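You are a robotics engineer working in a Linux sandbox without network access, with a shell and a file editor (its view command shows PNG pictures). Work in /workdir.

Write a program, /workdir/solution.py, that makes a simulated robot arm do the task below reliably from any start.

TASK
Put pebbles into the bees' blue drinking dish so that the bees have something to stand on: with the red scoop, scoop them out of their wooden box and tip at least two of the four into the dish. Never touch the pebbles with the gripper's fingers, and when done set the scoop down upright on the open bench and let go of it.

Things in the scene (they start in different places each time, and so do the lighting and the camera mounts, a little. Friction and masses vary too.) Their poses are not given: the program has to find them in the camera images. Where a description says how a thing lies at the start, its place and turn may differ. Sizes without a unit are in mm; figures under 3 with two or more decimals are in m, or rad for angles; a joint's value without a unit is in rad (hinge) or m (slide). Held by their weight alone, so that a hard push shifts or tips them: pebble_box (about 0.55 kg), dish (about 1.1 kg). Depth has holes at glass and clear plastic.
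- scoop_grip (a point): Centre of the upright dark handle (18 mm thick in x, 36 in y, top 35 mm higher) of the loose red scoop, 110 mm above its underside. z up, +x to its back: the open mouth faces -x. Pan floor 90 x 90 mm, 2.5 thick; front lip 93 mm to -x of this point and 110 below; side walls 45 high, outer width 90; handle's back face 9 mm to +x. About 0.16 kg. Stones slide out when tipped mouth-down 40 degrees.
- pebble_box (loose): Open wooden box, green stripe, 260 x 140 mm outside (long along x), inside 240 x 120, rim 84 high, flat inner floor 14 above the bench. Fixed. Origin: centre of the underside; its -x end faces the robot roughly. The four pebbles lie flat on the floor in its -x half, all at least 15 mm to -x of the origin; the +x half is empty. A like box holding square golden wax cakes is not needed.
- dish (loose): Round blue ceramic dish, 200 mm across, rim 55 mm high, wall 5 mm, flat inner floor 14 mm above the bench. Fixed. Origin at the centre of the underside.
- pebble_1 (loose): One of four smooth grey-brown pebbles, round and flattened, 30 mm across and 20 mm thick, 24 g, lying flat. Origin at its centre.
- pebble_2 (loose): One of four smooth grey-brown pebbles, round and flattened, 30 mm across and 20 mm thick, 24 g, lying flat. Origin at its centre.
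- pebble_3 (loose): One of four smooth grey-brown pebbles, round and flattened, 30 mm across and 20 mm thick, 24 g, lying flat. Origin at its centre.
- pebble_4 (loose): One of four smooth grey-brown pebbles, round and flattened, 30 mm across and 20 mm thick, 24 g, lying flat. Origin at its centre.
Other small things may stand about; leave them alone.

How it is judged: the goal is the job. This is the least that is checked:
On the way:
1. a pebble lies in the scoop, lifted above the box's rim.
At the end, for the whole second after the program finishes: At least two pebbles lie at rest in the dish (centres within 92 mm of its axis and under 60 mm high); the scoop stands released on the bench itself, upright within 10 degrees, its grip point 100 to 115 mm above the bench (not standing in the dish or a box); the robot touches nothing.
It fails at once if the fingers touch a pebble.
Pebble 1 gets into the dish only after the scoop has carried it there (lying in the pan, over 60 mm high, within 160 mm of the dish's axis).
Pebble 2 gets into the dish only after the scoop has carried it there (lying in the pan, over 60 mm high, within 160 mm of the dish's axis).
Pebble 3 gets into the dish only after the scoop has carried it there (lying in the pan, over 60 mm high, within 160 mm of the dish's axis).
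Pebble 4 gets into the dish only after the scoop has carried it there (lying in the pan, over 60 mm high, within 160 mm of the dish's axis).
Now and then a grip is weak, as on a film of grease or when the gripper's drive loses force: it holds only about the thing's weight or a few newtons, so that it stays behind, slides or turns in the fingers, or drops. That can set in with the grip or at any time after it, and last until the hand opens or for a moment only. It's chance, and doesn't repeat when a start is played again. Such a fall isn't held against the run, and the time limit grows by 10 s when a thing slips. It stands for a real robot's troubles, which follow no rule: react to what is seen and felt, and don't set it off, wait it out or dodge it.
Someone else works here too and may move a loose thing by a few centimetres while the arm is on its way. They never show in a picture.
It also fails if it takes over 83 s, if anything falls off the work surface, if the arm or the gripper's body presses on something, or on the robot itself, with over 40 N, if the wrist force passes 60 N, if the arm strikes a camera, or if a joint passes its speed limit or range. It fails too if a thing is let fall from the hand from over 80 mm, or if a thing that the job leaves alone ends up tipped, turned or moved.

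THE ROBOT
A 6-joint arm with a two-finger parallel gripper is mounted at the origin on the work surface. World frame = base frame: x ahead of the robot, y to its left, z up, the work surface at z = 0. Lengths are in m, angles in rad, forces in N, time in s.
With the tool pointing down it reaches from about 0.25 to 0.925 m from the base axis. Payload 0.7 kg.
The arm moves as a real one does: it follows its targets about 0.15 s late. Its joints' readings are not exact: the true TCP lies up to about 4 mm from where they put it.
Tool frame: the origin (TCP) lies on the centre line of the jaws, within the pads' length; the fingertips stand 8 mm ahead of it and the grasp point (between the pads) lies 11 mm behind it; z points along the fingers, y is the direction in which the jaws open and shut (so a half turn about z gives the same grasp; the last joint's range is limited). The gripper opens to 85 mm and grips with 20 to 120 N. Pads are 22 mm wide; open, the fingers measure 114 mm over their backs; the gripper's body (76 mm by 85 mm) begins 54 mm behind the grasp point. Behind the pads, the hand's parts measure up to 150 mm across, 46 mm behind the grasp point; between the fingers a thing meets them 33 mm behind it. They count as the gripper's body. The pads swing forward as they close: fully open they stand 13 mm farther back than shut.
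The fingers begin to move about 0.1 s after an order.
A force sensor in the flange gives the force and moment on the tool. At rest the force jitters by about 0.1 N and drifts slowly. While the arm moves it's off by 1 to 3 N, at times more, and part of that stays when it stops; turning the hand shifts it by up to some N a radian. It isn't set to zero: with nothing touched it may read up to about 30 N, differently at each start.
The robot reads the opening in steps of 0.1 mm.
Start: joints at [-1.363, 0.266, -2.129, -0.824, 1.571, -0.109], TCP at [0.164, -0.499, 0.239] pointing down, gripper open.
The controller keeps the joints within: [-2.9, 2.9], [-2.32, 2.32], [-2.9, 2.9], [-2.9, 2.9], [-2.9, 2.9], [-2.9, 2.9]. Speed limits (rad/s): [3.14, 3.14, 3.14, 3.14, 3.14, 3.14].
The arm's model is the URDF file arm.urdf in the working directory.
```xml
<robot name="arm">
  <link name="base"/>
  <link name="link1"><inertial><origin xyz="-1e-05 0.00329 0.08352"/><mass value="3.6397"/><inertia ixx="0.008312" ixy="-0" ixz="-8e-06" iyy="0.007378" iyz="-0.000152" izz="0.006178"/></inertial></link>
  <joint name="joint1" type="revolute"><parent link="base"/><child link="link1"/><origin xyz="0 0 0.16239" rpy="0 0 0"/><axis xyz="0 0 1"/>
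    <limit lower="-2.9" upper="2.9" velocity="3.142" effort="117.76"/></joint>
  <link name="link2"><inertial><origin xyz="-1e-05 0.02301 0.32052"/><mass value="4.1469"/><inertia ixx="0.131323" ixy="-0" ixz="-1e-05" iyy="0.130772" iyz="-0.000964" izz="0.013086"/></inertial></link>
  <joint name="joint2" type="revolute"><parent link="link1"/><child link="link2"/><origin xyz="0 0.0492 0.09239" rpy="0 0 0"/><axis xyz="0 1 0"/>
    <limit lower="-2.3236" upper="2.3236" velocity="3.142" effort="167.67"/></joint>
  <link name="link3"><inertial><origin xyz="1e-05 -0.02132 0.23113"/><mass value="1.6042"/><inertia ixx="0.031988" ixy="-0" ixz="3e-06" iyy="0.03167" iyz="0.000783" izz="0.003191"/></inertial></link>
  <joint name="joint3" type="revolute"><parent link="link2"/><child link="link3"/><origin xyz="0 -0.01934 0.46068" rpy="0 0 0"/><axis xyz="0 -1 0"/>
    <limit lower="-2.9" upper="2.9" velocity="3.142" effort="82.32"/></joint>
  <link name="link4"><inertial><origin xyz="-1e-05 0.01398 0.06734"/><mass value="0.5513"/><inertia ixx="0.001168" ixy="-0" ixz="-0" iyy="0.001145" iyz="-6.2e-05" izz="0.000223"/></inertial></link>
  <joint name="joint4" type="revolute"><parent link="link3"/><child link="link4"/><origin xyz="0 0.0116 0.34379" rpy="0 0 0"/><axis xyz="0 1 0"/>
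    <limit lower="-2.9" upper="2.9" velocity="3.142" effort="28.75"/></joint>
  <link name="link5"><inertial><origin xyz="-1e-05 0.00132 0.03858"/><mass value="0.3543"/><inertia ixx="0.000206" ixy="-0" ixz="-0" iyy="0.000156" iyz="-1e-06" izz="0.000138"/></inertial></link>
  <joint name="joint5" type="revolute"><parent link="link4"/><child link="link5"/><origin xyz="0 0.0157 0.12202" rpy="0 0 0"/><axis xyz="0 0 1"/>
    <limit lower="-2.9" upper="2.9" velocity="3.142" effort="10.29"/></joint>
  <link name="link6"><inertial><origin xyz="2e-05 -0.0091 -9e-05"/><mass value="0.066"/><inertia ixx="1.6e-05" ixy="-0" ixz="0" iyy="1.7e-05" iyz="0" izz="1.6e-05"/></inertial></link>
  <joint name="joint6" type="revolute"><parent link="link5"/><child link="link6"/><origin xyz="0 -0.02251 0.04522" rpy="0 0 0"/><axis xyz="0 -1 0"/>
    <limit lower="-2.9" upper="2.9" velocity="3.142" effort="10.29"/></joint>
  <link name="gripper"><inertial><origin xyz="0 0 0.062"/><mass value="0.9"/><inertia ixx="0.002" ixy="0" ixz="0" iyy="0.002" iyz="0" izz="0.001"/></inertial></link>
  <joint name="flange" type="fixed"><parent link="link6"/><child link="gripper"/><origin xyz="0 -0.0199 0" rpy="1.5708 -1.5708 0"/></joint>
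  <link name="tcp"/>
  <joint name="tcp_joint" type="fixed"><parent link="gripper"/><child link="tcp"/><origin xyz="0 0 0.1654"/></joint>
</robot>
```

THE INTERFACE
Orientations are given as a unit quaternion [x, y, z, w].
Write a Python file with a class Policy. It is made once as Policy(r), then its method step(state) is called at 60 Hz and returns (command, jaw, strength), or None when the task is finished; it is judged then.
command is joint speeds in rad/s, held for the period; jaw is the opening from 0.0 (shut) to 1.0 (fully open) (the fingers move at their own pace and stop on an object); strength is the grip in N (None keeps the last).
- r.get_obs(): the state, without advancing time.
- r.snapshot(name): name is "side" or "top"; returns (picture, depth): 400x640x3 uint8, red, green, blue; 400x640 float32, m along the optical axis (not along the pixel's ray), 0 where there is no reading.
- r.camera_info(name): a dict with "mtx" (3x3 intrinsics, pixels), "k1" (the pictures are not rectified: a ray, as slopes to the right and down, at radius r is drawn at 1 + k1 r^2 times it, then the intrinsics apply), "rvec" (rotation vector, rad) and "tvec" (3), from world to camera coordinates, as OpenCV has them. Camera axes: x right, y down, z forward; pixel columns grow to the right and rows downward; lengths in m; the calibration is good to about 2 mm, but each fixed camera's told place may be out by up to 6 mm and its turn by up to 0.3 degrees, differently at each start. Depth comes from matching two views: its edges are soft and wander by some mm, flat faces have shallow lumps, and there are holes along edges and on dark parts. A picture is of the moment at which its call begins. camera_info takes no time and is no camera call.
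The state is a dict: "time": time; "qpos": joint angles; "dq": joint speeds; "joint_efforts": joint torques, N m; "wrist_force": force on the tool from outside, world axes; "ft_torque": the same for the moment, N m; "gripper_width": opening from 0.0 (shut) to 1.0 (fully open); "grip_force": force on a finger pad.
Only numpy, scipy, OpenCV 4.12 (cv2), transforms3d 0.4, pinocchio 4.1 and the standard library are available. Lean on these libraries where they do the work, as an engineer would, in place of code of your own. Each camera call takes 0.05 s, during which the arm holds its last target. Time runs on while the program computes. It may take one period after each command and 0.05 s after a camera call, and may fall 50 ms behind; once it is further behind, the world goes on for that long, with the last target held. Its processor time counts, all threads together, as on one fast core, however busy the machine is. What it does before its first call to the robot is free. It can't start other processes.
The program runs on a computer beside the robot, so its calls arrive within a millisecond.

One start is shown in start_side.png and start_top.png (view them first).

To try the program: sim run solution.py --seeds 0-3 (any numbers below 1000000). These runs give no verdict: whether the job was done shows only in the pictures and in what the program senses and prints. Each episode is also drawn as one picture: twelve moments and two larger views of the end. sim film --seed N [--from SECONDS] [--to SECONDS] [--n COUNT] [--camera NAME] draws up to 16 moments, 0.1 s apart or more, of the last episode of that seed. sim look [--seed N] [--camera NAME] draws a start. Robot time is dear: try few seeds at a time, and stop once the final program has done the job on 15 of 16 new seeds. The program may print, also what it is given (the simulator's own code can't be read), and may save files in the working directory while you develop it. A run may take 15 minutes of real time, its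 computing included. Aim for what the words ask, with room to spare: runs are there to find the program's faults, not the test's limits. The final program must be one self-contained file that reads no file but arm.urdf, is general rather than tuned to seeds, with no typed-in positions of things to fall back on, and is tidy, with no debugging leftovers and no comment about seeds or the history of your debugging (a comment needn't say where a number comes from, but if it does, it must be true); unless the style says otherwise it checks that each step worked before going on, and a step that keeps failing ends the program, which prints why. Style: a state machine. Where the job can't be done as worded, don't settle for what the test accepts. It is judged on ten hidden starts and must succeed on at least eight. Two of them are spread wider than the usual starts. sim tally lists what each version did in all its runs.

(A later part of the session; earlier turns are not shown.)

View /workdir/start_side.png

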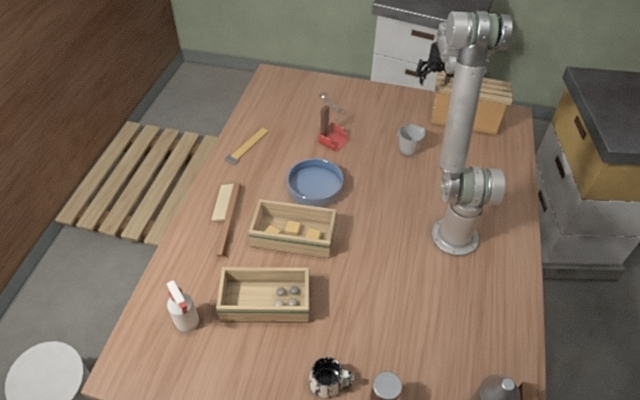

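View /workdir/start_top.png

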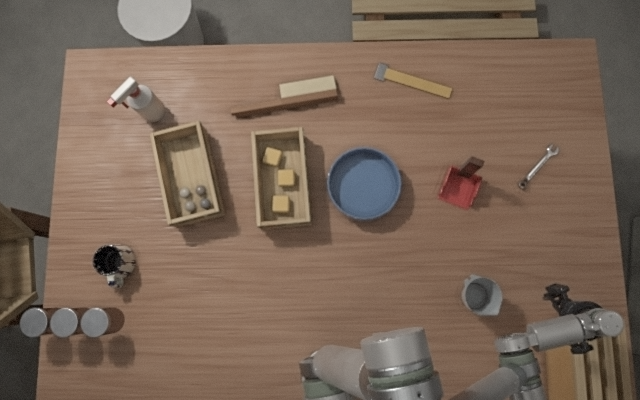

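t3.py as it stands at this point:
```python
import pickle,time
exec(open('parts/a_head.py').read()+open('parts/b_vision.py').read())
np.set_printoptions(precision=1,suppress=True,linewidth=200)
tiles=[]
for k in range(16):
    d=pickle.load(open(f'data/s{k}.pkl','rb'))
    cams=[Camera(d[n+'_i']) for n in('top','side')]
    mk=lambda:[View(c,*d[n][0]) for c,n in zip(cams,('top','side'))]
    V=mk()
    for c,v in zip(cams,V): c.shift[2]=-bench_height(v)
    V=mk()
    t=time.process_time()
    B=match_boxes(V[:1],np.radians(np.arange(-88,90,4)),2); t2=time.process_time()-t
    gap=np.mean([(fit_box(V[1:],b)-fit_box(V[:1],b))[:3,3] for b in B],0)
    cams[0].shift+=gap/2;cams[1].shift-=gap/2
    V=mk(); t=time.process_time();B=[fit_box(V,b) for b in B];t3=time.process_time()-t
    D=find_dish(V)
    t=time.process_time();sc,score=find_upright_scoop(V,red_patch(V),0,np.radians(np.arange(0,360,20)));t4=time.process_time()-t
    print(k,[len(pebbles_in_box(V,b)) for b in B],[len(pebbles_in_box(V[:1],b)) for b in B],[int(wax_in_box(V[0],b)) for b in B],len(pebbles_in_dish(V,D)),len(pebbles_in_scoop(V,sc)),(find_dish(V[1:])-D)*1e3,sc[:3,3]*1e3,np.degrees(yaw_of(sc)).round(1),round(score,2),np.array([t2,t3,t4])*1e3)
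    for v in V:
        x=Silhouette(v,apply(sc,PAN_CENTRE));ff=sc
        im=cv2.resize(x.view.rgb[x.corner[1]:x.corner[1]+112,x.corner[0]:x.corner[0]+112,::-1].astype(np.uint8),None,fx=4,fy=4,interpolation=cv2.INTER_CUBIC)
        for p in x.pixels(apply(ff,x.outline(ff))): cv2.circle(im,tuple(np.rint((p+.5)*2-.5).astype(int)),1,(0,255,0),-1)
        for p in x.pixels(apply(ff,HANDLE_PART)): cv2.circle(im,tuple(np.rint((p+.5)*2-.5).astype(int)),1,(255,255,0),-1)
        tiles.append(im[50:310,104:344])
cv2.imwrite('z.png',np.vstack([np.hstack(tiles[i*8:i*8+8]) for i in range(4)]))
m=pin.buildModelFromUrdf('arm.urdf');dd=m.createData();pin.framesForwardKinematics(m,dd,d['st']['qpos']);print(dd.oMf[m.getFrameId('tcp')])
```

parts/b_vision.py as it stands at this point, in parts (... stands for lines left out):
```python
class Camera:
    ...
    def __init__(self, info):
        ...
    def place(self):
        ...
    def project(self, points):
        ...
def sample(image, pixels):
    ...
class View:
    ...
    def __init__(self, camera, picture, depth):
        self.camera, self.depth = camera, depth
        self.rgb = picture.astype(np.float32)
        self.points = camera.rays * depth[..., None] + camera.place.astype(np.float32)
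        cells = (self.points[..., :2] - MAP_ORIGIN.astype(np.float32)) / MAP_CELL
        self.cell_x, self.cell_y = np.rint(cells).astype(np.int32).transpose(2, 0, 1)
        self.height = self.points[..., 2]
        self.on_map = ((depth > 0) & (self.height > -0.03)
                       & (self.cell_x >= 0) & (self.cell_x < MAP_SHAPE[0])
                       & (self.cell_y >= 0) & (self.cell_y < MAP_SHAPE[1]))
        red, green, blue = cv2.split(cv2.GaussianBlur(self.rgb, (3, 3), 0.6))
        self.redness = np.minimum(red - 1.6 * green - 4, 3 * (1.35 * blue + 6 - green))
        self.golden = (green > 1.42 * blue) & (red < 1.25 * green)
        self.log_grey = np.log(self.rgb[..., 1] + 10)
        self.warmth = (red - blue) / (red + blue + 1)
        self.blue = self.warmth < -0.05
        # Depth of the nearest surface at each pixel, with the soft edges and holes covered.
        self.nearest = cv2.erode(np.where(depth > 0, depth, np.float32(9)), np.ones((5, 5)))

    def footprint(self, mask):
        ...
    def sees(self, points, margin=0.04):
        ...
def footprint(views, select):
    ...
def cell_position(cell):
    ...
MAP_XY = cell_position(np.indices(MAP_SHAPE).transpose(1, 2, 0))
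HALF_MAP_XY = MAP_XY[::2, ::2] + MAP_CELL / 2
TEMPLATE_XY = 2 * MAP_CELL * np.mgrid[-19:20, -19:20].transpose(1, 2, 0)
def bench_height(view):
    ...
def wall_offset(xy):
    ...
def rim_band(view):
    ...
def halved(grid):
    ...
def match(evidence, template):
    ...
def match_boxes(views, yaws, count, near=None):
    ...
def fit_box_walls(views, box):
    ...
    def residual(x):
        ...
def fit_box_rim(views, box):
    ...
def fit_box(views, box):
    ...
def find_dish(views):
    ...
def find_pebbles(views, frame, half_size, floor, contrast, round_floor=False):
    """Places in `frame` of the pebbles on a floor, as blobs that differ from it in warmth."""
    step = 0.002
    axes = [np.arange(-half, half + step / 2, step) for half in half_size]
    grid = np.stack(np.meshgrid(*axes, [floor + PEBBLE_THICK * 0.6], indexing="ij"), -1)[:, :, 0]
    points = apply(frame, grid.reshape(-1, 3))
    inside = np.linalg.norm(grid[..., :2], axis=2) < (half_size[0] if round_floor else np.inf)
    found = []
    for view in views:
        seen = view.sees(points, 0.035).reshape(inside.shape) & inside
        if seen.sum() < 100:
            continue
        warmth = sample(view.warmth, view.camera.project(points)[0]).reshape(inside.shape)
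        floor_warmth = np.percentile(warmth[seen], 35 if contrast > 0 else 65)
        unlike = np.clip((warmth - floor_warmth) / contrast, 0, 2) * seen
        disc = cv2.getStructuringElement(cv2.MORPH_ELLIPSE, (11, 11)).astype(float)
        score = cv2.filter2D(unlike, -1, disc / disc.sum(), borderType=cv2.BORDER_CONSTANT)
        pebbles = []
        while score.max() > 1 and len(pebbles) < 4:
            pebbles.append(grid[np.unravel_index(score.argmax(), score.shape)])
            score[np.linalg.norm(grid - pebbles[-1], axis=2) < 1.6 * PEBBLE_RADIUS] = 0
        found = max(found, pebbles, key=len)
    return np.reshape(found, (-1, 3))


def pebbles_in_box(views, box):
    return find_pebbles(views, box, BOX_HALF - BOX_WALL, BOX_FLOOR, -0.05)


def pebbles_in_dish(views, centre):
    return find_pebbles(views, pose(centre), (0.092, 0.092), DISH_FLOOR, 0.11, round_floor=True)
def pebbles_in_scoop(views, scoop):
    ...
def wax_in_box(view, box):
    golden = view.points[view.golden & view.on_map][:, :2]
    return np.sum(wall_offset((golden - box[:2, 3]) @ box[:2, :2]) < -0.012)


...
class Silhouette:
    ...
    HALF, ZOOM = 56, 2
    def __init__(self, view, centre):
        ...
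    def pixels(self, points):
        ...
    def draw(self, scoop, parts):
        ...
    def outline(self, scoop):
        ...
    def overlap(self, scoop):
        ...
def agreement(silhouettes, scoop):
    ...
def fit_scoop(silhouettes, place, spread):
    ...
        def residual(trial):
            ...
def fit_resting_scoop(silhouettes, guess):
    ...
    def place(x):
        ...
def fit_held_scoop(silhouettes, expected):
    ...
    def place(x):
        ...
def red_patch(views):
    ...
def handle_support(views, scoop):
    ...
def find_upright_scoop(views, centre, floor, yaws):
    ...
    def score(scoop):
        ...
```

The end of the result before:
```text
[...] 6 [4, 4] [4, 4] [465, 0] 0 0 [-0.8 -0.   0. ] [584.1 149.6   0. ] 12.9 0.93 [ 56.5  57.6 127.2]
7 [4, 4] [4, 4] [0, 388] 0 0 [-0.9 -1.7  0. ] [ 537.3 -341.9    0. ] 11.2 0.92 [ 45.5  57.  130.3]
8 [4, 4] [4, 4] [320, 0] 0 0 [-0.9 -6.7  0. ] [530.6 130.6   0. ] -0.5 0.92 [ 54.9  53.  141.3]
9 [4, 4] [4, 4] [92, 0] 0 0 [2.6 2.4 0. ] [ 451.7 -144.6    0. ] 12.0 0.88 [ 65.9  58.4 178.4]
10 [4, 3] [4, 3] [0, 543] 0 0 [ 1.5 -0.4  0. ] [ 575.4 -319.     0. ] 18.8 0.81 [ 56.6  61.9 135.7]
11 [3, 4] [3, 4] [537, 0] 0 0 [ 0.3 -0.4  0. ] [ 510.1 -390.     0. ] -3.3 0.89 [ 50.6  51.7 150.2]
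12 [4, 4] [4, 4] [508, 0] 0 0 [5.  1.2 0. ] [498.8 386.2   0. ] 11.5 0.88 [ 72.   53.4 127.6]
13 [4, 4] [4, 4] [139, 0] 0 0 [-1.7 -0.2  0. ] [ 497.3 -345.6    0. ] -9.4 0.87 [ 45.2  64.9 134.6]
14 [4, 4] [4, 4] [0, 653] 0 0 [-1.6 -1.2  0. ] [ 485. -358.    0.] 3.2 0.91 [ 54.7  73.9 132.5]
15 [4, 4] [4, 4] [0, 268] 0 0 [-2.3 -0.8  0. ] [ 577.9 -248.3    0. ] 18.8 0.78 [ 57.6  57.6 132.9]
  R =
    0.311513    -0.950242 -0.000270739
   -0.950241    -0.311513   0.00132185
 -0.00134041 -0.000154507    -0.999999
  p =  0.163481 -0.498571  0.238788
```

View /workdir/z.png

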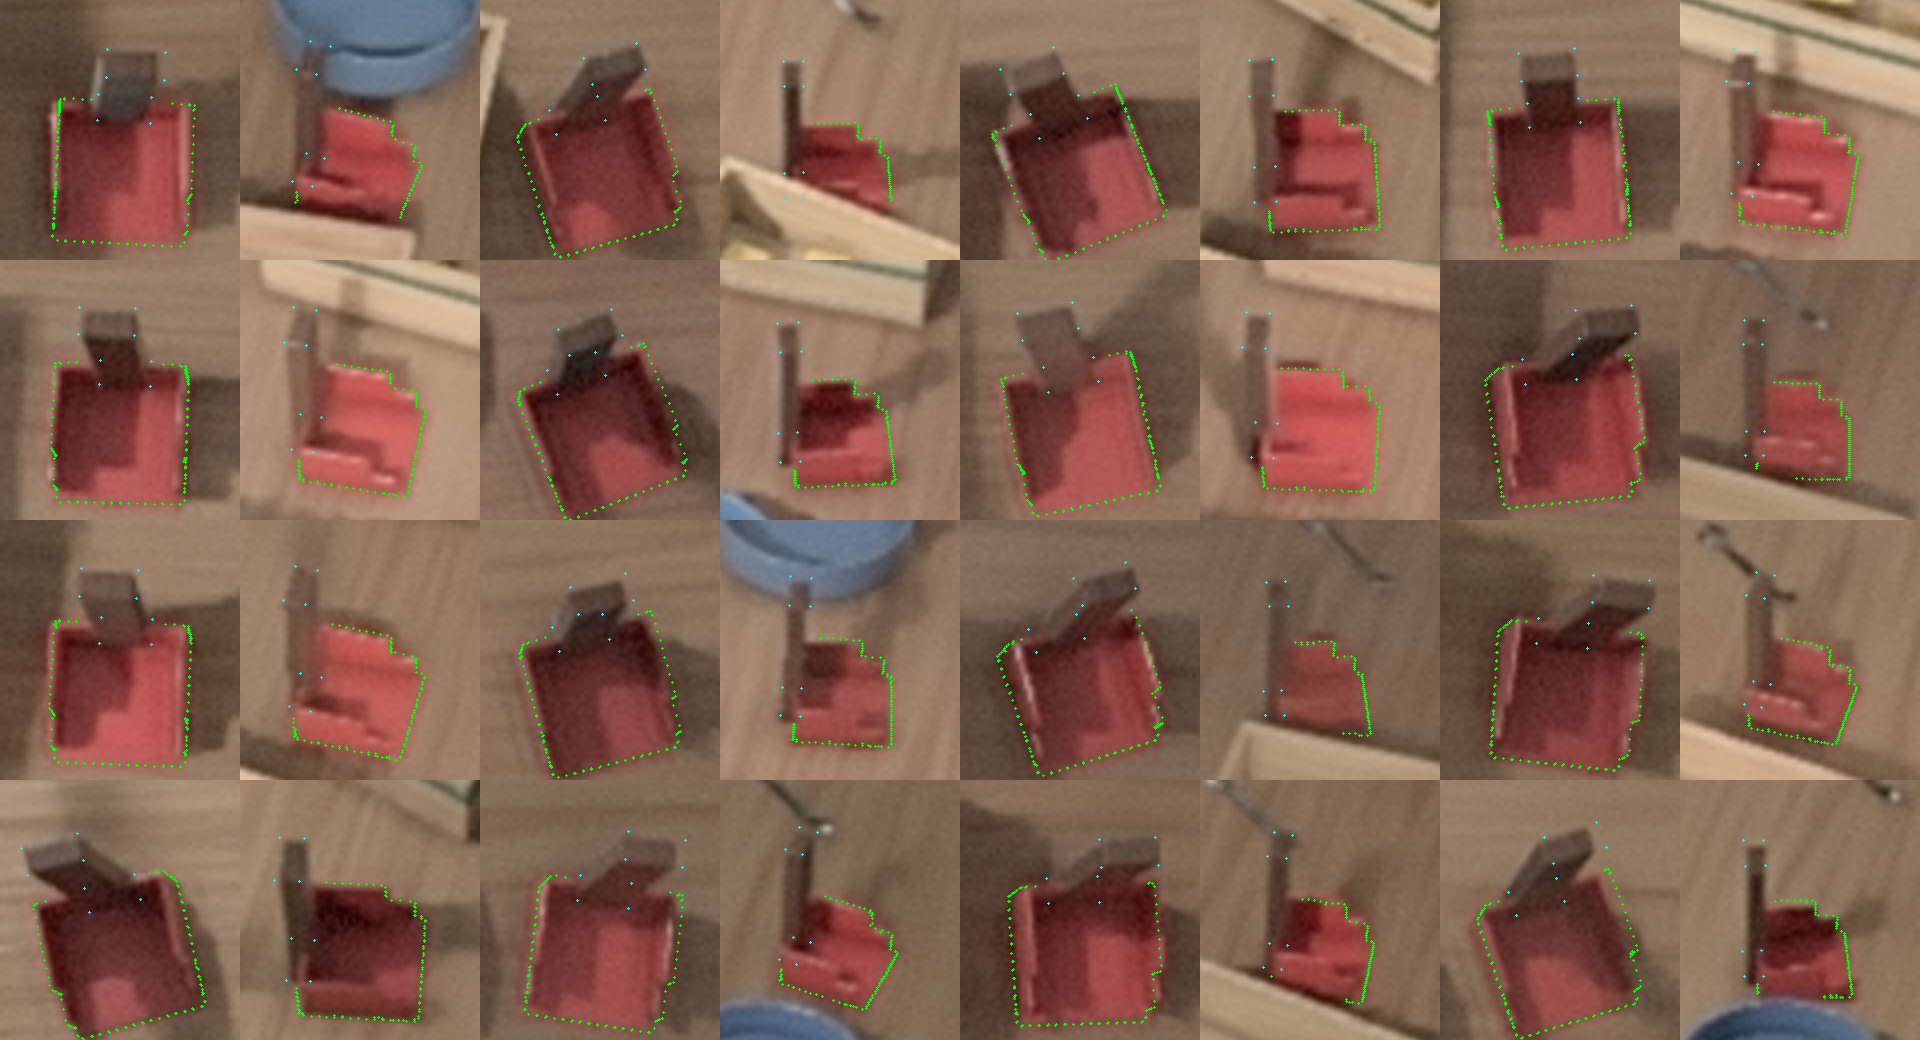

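```bash
cd /workdir; python - <<'E'
s=open('parts/b_vision.py').read()
s=s.replace("np.minimum(red - 1.6 * green - 4, 3 * (1.35 * blue + 6 - green))","0.78 * red - 2 * green + blue - 3")
a=s.index("    found = []\n"); b=s.index("def pebbles_in_box")
s=s[:a]+'''    masks = [view.sees(points, 0.035).reshape(inside.shape) & inside for view in views]
    view, seen = max(zip(views, masks), key=lambda pair: pair[1].sum())
    if seen.sum() < 100:
        return np.zeros((0, 3))
    warmth = sample(view.warmth, view.camera.project(points)[0]).reshape(inside.shape)
    floor_warmth = np.percentile(warmth[seen], 35 if contrast > 0 else 65)
    unlike = np.clip((warmth - floor_warmth) / contrast, 0, 2) * seen
    disc = cv2.getStructuringElement(cv2.MORPH_ELLIPSE, (11, 11)).astype(float)
    score = cv2.filter2D(unlike, -1, disc / disc.sum(), borderType=cv2.BORDER_CONSTANT)
    pebbles = []
    while score.max() > 1 and len(pebbles) < 4:
        pebbles.append(grid[np.unravel_index(score.argmax(), score.shape)])
        score[np.linalg.norm(grid - pebbles[-1], axis=2) < 1.6 * PEBBLE_RADIUS] = 0
    return np.reshape(pebbles, (-1, 3))


'''+s[b:]
s=s.replace('''    golden = view.points[view.golden & view.on_map][:, :2]
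    return np.sum(wall_offset((golden - box[:2, 3]) @ box[:2, :2]) < -0.012)''','''    """How many pixels in a box are golden, or stand higher than a pebble."""
    wax = view.on_map & (view.golden | (view.height > BOX_FLOOR + PEBBLE_THICK))
    return np.sum(wall_offset((view.points[wax][:, :2] - box[:2, 3]) @ box[:2, :2]) < -0.022)''')
open('parts/b_vision.py','w').write(s)
E
OMP_NUM_THREADS=1 python t3.py | head -16
cat > parts/c_control.py <<'E'


# ---------------------------------------------------------------- the arm

class Arm:
    """Kinematics of the TCP."""
    LIMITS = np.array([2.9, 2.32, 2.9, 2.9, 2.9, 2.9]) - 0.04

    def __init__(self):
        beside = os.path.join(os.path.dirname(os.path.abspath(__file__)), "arm.urdf")
        self.model = pin.buildModelFromUrdf(beside if os.path.exists(beside) else "arm.urdf")
        self.data = self.model.createData()
        self.tcp = self.model.getFrameId("tcp")

    def forward(self, q):
        pin.framesForwardKinematics(self.model, self.data, q)
        return self.data.oMf[self.tcp].homogeneous

    def inverse(self, goal, q):
        """Joint angles near `q` that put the TCP at `goal`, or None."""
        for _ in range(30):
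            error = pin.log6(np.linalg.inv(self.forward(q)) @ goal).vector
            if np.linalg.norm(error) < 1e-6:
                return q if np.all(np.abs(q) < self.LIMITS) else None
            jacobian = pin.computeFrameJacobian(self.model, self.data, q, self.tcp)
            step = jacobian.T @ np.linalg.solve(jacobian @ jacobian.T + 1e-6 * np.eye(6), error)
            q = q + step / max(1.0, np.abs(step).max() / 0.3)
        return None


# The TCP in the scoop's frame for the working grasp: from above, the pads on the wide faces.
GRASP = pose((0, 0, GRASP_HEIGHT - 0.011), yaw=-np.pi / 2, roll=np.pi)

PERIOD = 1 / 60
MAX_JOINT_SPEED = 2.2
GRIP_FORCE = 80.0
HELD_WIDTH = (0.013, 0.024)
CARRY_HEIGHT = BOX_RIM + 0.030
TRAVEL_HEIGHT = 0.215
SWEEP_PITCH, CARRY_PITCH, POUR_PITCH = np.radians([-5, 12, -52])
MAX_FAILURES = 4


class Failure(Exception):
    """A step did not work. The machine goes on in the state `retry`."""

    def __init__(self, reason, retry):
        super().__init__(reason)
        self.retry = retry


class Policy:
    def __init__(self, r):
        self.r = r
        self.arm = Arm()
        self.cameras = {name: Camera(r.camera_info(name)) for name in ("top", "side")}
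        self.obs = self.target = self.command = self.views = None
        self.jaw = 1.0
        self.scoop = self.box = self.dish = self.home = self.hold = None
        self.failures = {}
        self.machine = self.run()

    def step(self, state):
        self.obs = state
        if self.target is None:
            self.target = np.array(state["qpos"])
        self.command = np.zeros(6)
        if next(self.machine, "finished") == "finished":
            return None
        self.target = self.target + self.command * PERIOD
        return self.command, self.jaw, GRIP_FORCE

    def run(self):
        state = self.survey
        while state is not None:
            self.log(state.__name__)
            try:
                state = yield from state()
            except Failure as failure:
                self.log(f"{state.__name__} failed: {failure}")
                count = self.failures[state.__name__] = self.failures.get(state.__name__, 0) + 1
                if count >= MAX_FAILURES or failure.retry is None:
                    self.log(f"giving up, since {failure}")
                    return
                state = failure.retry

    def log(self, text):
        print(f"{self.obs['time']:5.1f} s  {text}")

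    # ------------------------------------------------------------ sensing

    @property
    def tcp(self):
        return self.arm.forward(np.array(self.obs["qpos"]))

    @property
    def aim(self):
        """The TCP pose that the joint targets stand for."""
        return self.arm.forward(self.target)

    @property
    def force(self):
        return np.array(self.obs["wrist_force"])

    @property
    def width(self):
        return 0.085 * self.obs["gripper_width"]

    def look(self):
        yield from self.settle()
        self.shots = {name: self.r.snapshot(name) for name in self.cameras}
        self.develop()
        yield

    def develop(self):
        self.views = [View(self.cameras[name], *shot) for name, shot in self.shots.items()]

    def check_hold(self):
        expected = self.tcp @ self.hold
        silhouettes = [Silhouette(view, apply(expected, PAN_CENTRE)) for view in self.views]
        seen = fit_held_scoop(silhouettes, expected)
        d = np.linalg.inv(expected) @ seen
        self.log(f"hold {np.round((apply(d, PAN_CENTRE)-PAN_CENTRE)*1e3,1)} roll {np.degrees(d[2,1]):.1f} agree {agreement(silhouettes, expected):.2f} {agreement(silhouettes, seen):.2f} w {self.width:.4f}")
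        return seen

    # ------------------------------------------------------------ motion

    def wait(self, seconds):
        for _ in range(round(seconds / PERIOD)):
            yield

    def settle(self):
        for _ in range(40):
            if np.abs(self.obs["dq"]).max() < 0.015:
                return
            yield

    def steer(self, goal):
        """Spend a period, or more if the joints' speed asks for it, on reaching a nearby pose."""
        q = self.arm.inverse(goal, self.target)
        if q is None:
            raise Failure("the pose is out of reach", None)
        periods = max(1, int(np.ceil(np.abs(q - self.target).max() / (MAX_JOINT_SPEED * PERIOD))))
        speeds = (q - self.target) / (periods * PERIOD)
        for _ in range(periods):
            self.command = speeds
            yield

    def follow(self, path, seconds, stop=None):
        """Follow the TCP poses path(0..1). Returns True if stop() ended the motion early."""
        count = max(2, round(seconds / PERIOD))
        for k in range(1, count + 1):
            if stop is not None and stop():
                return True
            yield from self.steer(path(0.5 - 0.5 * np.cos(np.pi * k / count)))
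        return False

    def move(self, goal, speed=0.3, stop=None, pivot=np.zeros(3), turn_rate=1.0):
        """Move the TCP to `goal`, with the tool's point `pivot` on a straight line."""
        start = self.aim
        a, b = apply(start, pivot), apply(goal, pivot)
        turn = pin.log3(start[:3, :3].T @ goal[:3, :3])

        def path(s):
            frame = np.eye(4)
            frame[:3, :3] = start[:3, :3] @ pin.exp3(s * turn)
            return pinned(frame, pivot, a + s * (b - a))

        distance = np.linalg.norm(b - a)
        seconds = max(distance / speed, np.linalg.norm(turn) / turn_rate, 2.2 * np.sqrt(distance))
        return (yield from self.follow(path, seconds, stop))

    def move_scoop(self, goal, speed=0.3, stop=None, pivot=PAN_CENTRE, turn_rate=0.8):
        return (yield from self.move(goal @ np.linalg.inv(self.hold), speed, stop,
                                     apply(self.hold, pivot), turn_rate))

    def rise(self, height):
        if self.aim[2, 3] < height:
            yield from self.move(pose((0, 0, height - self.aim[2, 3])) @ self.aim, 0.2)

    def pressed(self, limit):
        """A test for whether the force has changed by `limit` from what it is now."""
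        zero = self.force
        return lambda: np.linalg.norm(self.force - zero) > limit

    def touch_down(self, reach, limit=3.0):
        """Sink slowly until the tool is pushed back. Returns the force when free, or None."""
        start, zero = self.aim, self.force
        for depth in np.arange(0, reach, 0.012 * PERIOD):
            if self.force[2] - zero[2] > limit:
                return zero
            yield from self.steer(pose((0, 0, -depth)) @ start)
        return None

    # ------------------------------------------------------------ states

    def survey(self):
        yield from self.look()
        top, side = self.cameras.values()
        for view in self.views:
            view.camera.shift[2] -= bench_height(view)
        self.develop()
        boxes = match_boxes(self.views[:1], np.radians(np.arange(-88, 90, 4)), 2)
        gap = np.mean([(fit_box(self.views[1:], box) - fit_box(self.views[:1], box))[:3, 3]
                       for box in boxes], axis=0)
        top.shift += gap / 2
        side.shift -= gap / 2
        self.develop()
        self.box = fit_box(self.views, min(boxes, key=lambda box: wax_in_box(self.views[0], box)))
        self.dish = find_dish(self.views)
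        self.scoop, score = find_upright_scoop(self.views, red_patch(self.views), 0,
                                               np.radians(np.arange(0, 360, 20)))
        self.pebbles = pebbles_in_box(self.views, self.box)
        self.log(f"box {self.box[:2,3]} dish {self.dish} scoop {self.scoop[:2,3]} {score:.2f} {self.pebbles.mean(0)}")
        return self.grasp

    def grasp(self):
        hover = pose((0, 0, 0.065))
        yield from self.rise(TRAVEL_HEIGHT)
        yield from self.move(pose((0,0,.03)) @ hover @ self.scoop @ GRASP, 0.4)
        yield from self.look()
        scoop, score = find_upright_scoop(self.views, red_patch(self.views), 0, yaw_of(self.scoop) + np.radians([-20, 0, 20]))
        self.log(f"scoop moved {(scoop-self.scoop)[:2,3]*1e3} {score:.2f}")
        self.scoop = scoop
        yield from self.move(hover @ self.scoop @ GRASP)
        hit = yield from self.move(self.scoop @ GRASP, 0.1, self.pressed(10))
        yield from self.look()
        scoop, score = find_upright_scoop(self.views, red_patch(self.views), 0, yaw_of(self.scoop) + np.radians([-20, 0, 20]))
        self.log(f"scoop moved {(scoop-self.scoop)[:2,3]*1e3} {score:.2f} {hit}")
        self.jaw = 0.0
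        yield from self.wait(1.2)
        self.hold = np.linalg.inv(GRASP)
        self.home = self.scoop
        yield from self.look()
        self.check_hold()
        yield from self.move_scoop(pose((0, 0, CARRY_HEIGHT)) @ self.scoop, 0.15)
        yield from self.look()
        self.check_hold()
        return self.enter_box

    def in_box(self, x, z, pitch):
        return pinned(self.box @ pose(pitch=pitch), LIP, apply(self.box, np.array([x, 0, z])))

    def enter_box(self):
        yield from self.move_scoop(self.in_box(-0.005, CARRY_HEIGHT, SWEEP_PITCH))
        yield from self.look()
        seen = self.check_hold()
        box = fit_box(self.views, match_boxes(self.views, yaw_of(self.box) + np.radians(np.arange(-16, 17, 4)), 1, self.box)[0])
        self.log(f"box moved {(box-self.box)[:2,3]*1e3}")
        self.box = box
        self.hold = np.linalg.inv(self.tcp) @ seen
        yield from self.move_scoop(self.in_box(-0.005, CARRY_HEIGHT - 0.01, SWEEP_PITCH))
        hit = yield from self.move_scoop(self.in_box(-0.005, BOX_FLOOR + 0.010, SWEEP_PITCH), 0.08, self.pressed(8))
        yield from self.settle()
        self.zero = yield from self.touch_down(0.025)
        self.log(f"touch {hit} {self.zero} {apply(self.tcp @ self.hold, LIP)}")
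        return self.sweep

    def sweep(self):
        start = self.aim
        z = 0
        n = 20
        for k in range(n + 220):
            s = np.clip((k - n) / 200, 0, 1)
            z += np.clip(0.0005 * (self.force[2] - self.zero[2] - 3), -0.004, 0.01) * PERIOD
            yield from self.steer(pose(self.box[:3, 0] * -0.116 * (0.5 - 0.5 * np.cos(np.pi * s)) + (0, 0, z)) @ start)
        yield from self.look()
        self.check_hold()
        self.log(f"box moved {(fit_box(self.views, self.box)-self.box)[:2,3]*1e3}")
        return self.lift

    def lift(self):
        scoop = self.aim @ self.hold
        heel = apply(scoop, HEEL)
        heel[2] = apply(scoop, LIP)[2] + 0.004
        heel += self.box[:3, 0] * 0.004
        level = pinned(self.box @ pose(pitch=CARRY_PITCH), HEEL, heel)
        yield from self.move_scoop(level, 0.05, pivot=HEEL, turn_rate=0.35)
        up = pose(self.box[:3, 0] * 0.02 + (0, 0, CARRY_HEIGHT - heel[2])) @ level
        yield from self.move_scoop(up, 0.1)
        yield from self.look()
        seen = self.check_hold()
        self.log(f"in scoop {len(pebbles_in_scoop(self.views, seen))}")
        return self.pour

    def over_dish(self, x, z, pitch):
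        frame = pose(self.dish, np.arctan2(self.dish[1], self.dish[0]))
        return pinned(frame @ pose(pitch=pitch), LIP, apply(frame, np.array([x, 0, z])))

    def pour(self):
        yield from self.move_scoop(self.over_dish(0.0, CARRY_HEIGHT + 0.02, CARRY_PITCH), 0.25)
        yield from self.look()
        seen = self.check_hold()
        dish = find_dish(self.views)
        self.log(f"dish moved {(dish - self.dish)*1e3} in scoop {len(pebbles_in_scoop(self.views, seen))}")
        self.dish = dish
        yield from self.move_scoop(self.over_dish(0.0, 0.058, np.radians(-12)), 0.1, pivot=LIP)
        yield from self.move_scoop(self.over_dish(0.01, 0.036, np.radians(-28)), 0.1, pivot=LIP, turn_rate=0.5)
        yield from self.move_scoop(self.over_dish(0.025, 0.040, POUR_PITCH), 0.1, pivot=LIP, turn_rate=0.4)
        yield from self.wait(0.5)
        yield from self.move_scoop(self.over_dish(0.0, CARRY_HEIGHT, 0), 0.1, pivot=LIP)
        return self.park

    def park(self):
        yield from self.move_scoop(pose((0, 0, CARRY_HEIGHT)) @ self.home)
        yield from self.look()
        self.check_hold()
        self.log(f"in dish {len(pebbles_in_dish(self.views, self.dish))}")
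        yield from self.move_scoop(pose((0, 0, 0.01)) @ self.home, 0.1, self.pressed(8))
        yield from self.settle()
        zero = yield from self.touch_down(0.025)
        self.log(f"touch {zero} {apply(self.tcp @ self.hold, LIP)}")
        self.jaw = 1.0
        yield from self.wait(1.0)
        yield from self.rise(TRAVEL_HEIGHT)
        yield from self.look()
        return None
E
cat > parts/d_dev.py <<'E'


import pickle as _pk
_Base = Policy
class Policy(_Base):
    def __init__(s, r):
        s.rec = []; s.pics = []; s.lines = []
        super().__init__(r)
    def log(s, t):
        s.lines.append((s.obs['time'], t)); super().log(t)
    def look(s, *a, **k):
        yield from super().look(*a, **k)
        s.pics.append(dict(t=s.obs['time'], shots=s.shots, tcp=s.tcp, hold=s.hold, box=s.box, dish=s.dish, scoop=s.scoop))
    def step(s, st):
        try:
            out = super().step(st)
        except Exception:
            import traceback; print(traceback.format_exc()); out = None
        s.rec.append(np.r_[st['time'], s.tcp[:3, 3], s.aim[:3, 3], st['wrist_force'], st['ft_torque'], s.width, st['grip_force'], st['qpos']])
        if out is None or st['time'] > 82.5:
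            key = f"{s.cameras['top'].mtx[0,0]:.3f}"
            print('key', key)
            _pk.dump(dict(rec=np.array(s.rec), pics=s.pics, lines=s.lines, info={n: s.r.camera_info(n) for n in s.cameras}, shift={n: c.shift for n, c in s.cameras.items()}), open(f'/workdir/logs/{key}.pkl', 'wb'))
        return out
E
mkdir -p logs; cat > build.sh <<'E'
cat parts/a_head.py parts/b_vision.py parts/c_control.py > solution.py
cat solution.py parts/d_dev.py > dev.py
E
sh build.sh; time sim run dev.py --seeds 0-0
```

```text
0 [4, 4] [4, 4] [17, 584] 0 0 [ 3.5 -1.   0. ] [488.  -85.7   0. ] -2.8 0.9 [108.4  56.1 136.6]
1 [4, 4] [4, 4] [14, 660] 0 0 [ 1.3 -1.3  0. ] [ 530.  -272.6    0. ] 12.3 0.92 [ 50.   53.9 129.2]
2 [4, 4] [4, 4] [40, 660] 0 0 [2.4 0.8 0. ] [520.5 171.2   0. ] 15.9 0.9 [ 64.9  60.7 124.7]
3 [4, 4] [4, 4] [17, 749] 0 0 [-2.5 -3.   0. ] [538.3  47.5   0. ] 4.8 0.91 [ 55.4  50.9 120.7]
4 [4, 4] [4, 4] [44, 677] 0 0 [4.3 1.3 0. ] [533.6 135.5   0. ] 0.5 0.92 [ 55.2  51.8 121.4]
5 [4, 4] [4, 4] [28, 761] 0 0 [-1.8 -1.2  0. ] [ 461.8 -101.5    0. ] 14.4 0.94 [ 83.7  52.3 130.8]
6 [4, 4] [4, 4] [695, 10] 0 0 [-0.8 -0.   0. ] [582.  147.4   0. ] 11.5 0.92 [ 66.7  53.  136.5]
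7 [4, 4] [4, 4] [35, 681] 0 0 [-0.9 -1.7  0. ] [ 535.2 -341.     0. ] 9.5 0.88 [ 54.5  53.8 148.6]
8 [4, 4] [4, 4] [527, 55] 0 0 [-0.9 -6.7  0. ] [528.5 128.5   0. ] -3.4 0.9 [ 43.9  53.2 137.1]
9 [4, 4] [4, 4] [555, 22] 0 0 [2.6 2.4 0. ] [ 449.9 -144.1    0. ] 10.4 0.93 [ 45.4  54.7 112.6]
10 [4, 3] [4, 3] [47, 661] 0 0 [ 1.5 -0.4  0. ] [ 573.  -321.5    0. ] 16.0 0.83 [ 55.5  52.4 140.3]
11 [3, 4] [3, 4] [671, 9] 0 0 [ 0.3 -0.4  0. ] [ 508.3 -391.4    0. ] -6.7 0.91 [ 47.4  48.6 130.9]
12 [4, 4] [4, 4] [753, 17] 0 0 [5.  1.2 0. ] [496.6 386.9   0. ] 12.4 0.9 [ 45.7  50.8 113.2]
13 [4, 4] [4, 4] [654, 50] 0 0 [-1.7 -0.2  0. ] [ 495.7 -340.4    0. ] -8.9 0.91 [ 58.4  59.4 129.2]
14 [4, 4] [4, 4] [14, 767] 0 0 [-1.6 -1.2  0. ] [ 483.2 -356.2    0. ] 2.4 0.86 [ 43.4  52.1 140.6]
15 [4, 4] [4, 4] [13, 696] 0 0 [-2.3 -0.8  0. ] [ 574.4 -244.3    0. ] 19.3 0.87 [ 87.2  52.7 104.2]
seed 0: ran (31.56 s, 0.56 s of it while the program computed)
  peaks (forces smoothed over 0.04 s; joint_speed as a share of its limit): {'wrist_N': 13.22, 'joint_speed': 0.55}
  printed:
      0.1 s  survey
      0.2 s  box [0.51776324 0.31650507] dish [ 0.47635989 -0.28960182  0.        ] scoop [ 0.48817435 -0.08619371] 0.90 [-0.066  0.003  0.026]
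      0.2 s  grasp
      2.6 s  scoop moved [-0.97424154 -3.42300971] 0.89
      4.1 s  scoop moved [0.03445333 2.14457029] 0.89 False
      5.4 s  hold [-1.1  0.7  0.1] roll 0.4 agree 0.89 0.90 w 0.0171
      6.7 s  hold [-0.6  0.7 -0.3] roll 0.1 agree 0.83 0.85 w 0.0171
      6.7 s  enter_box
      8.5 s  hold [1.  0.5 1.3] roll -0.1 agree 0.86 0.88 w 0.0171
      8.5 s  box moved [-0.29696834 -0.00933115]
     10.8 s  touch False [ 5.32857324  4.40519454 -9.72962149] [0.51305052 0.31774665 0.01649667]
     10.8 s  sweep
     14.9 s  hold [1.7 0.8 1.9] roll 0.2 agree 0.79 0.80 w 0.0171
     14.9 s  box moved [-11.6512472    3.58892565]
     14.9 s  lift
     17.1 s  hold [-0.2  2.6  1.3] roll 0.9 agree 0.80 0.82 w 0.0170
     17.1 s  in scoop 3
     17.1 s  pour
     20.0 s  hold [-0.7  1.6 -1.2] roll 0.5 agree 0.79 0.81 w 0.0170
     20.0 s  dish moved [ 1.87962833 -0.29352996  0.        ] in scoop 3
     24.5 s  park
     25.9 s  hold [-2.4  2.7  0.3] roll 0.3 agree 0.84 0.88 w 0.0170
     25.9 s  in dish 3
     28.1 s  touch [ 4.40361687  5.00425719 -9.98760474] [ 0.39483277 -0.08925336  0.00187544]
    key 513.330
seed 0 drawn, picture: /workdir/pics/film_17_0.png
1 run

real	1m45.844s
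user	0m0.024s
sys	0m0.013s
```

View /workdir/pics/film_17_0.png

```bash
cd /workdir; python -c "import matplotlib; print(1)"; cat > show.py <<'E'
import pickle,sys
exec(open('parts/a_head.py').read()+open('parts/b_vision.py').read())
d=pickle.load(open(f'logs/{sys.argv[1]}.pkl','rb'))
t0,t1=(float(sys.argv[2]),float(sys.argv[3])) if len(sys.argv)>3 else (0,99)
cams={n:Camera(i) for n,i in d['info'].items()}
for n in cams: cams[n].shift=d['shift'][n]
T=[]
for p in [p for p in d['pics'] if t0<=p['t']<=t1 and p['scoop'] is not None][:18]:
    sc=p['tcp']@p['hold'] if p['hold'] is not None else p['scoop']
    col=[]
    for n,c in cams.items():
        u,v=np.clip(c.project(apply(sc,PAN_CENTRE[None]))[0][0].astype(int),(70,70),(570,330))
        im=cv2.resize(p['shots'][n][0][v-70:v+70,u-70:u+70,::-1],None,fx=2.25,fy=2.25,interpolation=cv2.INTER_CUBIC)
        for q in c.project(apply(sc,SCOOP_CORNERS))[0]: cv2.circle(im,tuple(np.rint((q-(u-70,v-70)+.5)*2.25-.5).astype(int)),0,(0,255,0),-1)
        cv2.putText(im,f"{p['t']:.1f}",(3,15),0,.5,(255,255,255)); col.append(im)
    T.append(np.vstack(col))
while len(T)%6: T.append(np.zeros_like(col[0],shape=(630,315,3)))
if T: cv2.imwrite('z.png',np.vstack([np.hstack(T[i:i+6]) for i in range(0,len(T),6)]))
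r=d['rec']; r=r[(r[:,0]>=t0)&(r[:,0]<=t1)]
rows=[('F-F0',r[:,7:10]-r[0,7:10]),('M-M0',r[:,10:13]-r[0,10:13]),('tcp-aim mm',(r[:,1:4]-r[:,4:7]).clip(-.003,.003)*1e3),('z',r[:,[3,6]]),('width mm',r[:,[13]].clip(0,.025)*1e3),('grip',r[:,[14]])]
im=np.full((170*len(rows),1600,3),255,np.uint8)
X=lambda t:70+(t-r[0,0])/(r[-1,0]-r[0,0])*1520
for i,(n,y) in enumerate(rows):
    lo,hi=y.min(),y.max()+1e-9
    for t in np.arange(np.ceil(r[0,0]),r[-1,0]): cv2.line(im,(int(X(t)),170*i),(int(X(t)),170*i+165),(225,)*3); cv2.putText(im,f'{t:.0f}',(int(X(t)),170*i+165),0,.35,(0,0,0))
    for f in np.linspace(0,1,5): yy=int(170*i+155-f*145); cv2.line(im,(70,yy),(1590,yy),(235,)*3); cv2.putText(im,f'{lo+f*(hi-lo):.3f}',(0,yy+3),0,.4,(0,0,0))
    for j in range(y.shape[1]): cv2.polylines(im,[np.c_[X(r[:,0]),170*i+155-(y[:,j]-lo)/(hi-lo)*145].astype(np.int32)],False,[(0,0,220),(0,160,0),(220,0,0)][j])
    cv2.putText(im,n,(80,170*i+20),0,.5,(0,0,0))
cv2.imwrite('p.png',im)
E
python show.py 513.330
```

View /workdir/z.png

View /workdir/p.png

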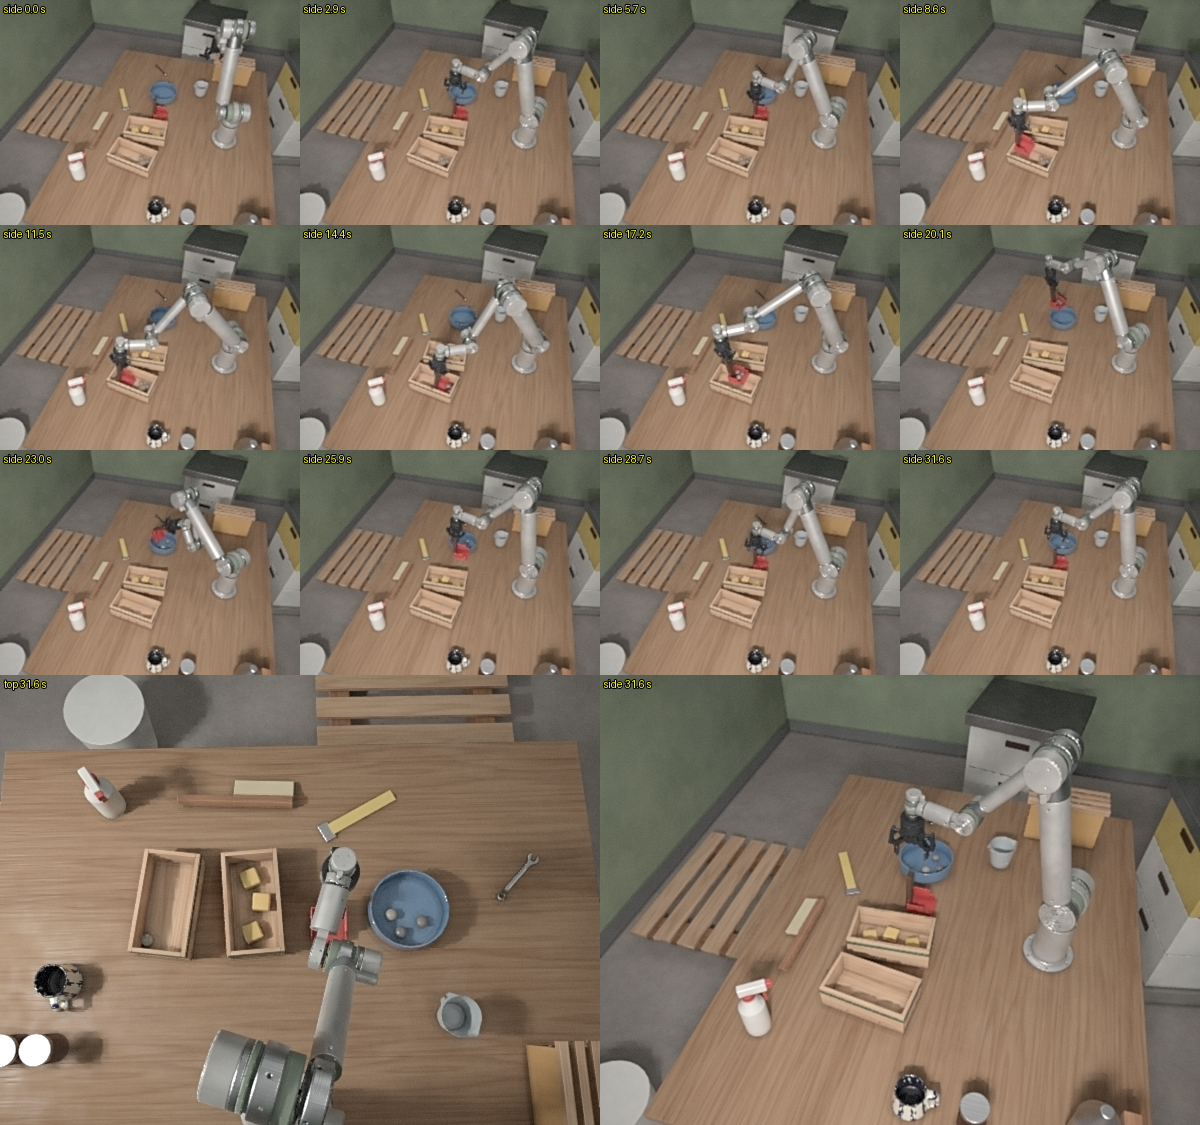

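```text
Traceback (most recent call last):
  File "<string>", line 1, in <module>
    import matplotlib; print(1)
    ^^^^^^^^^^^^^^^^^
ModuleNotFoundError: No module named 'matplotlib'
```

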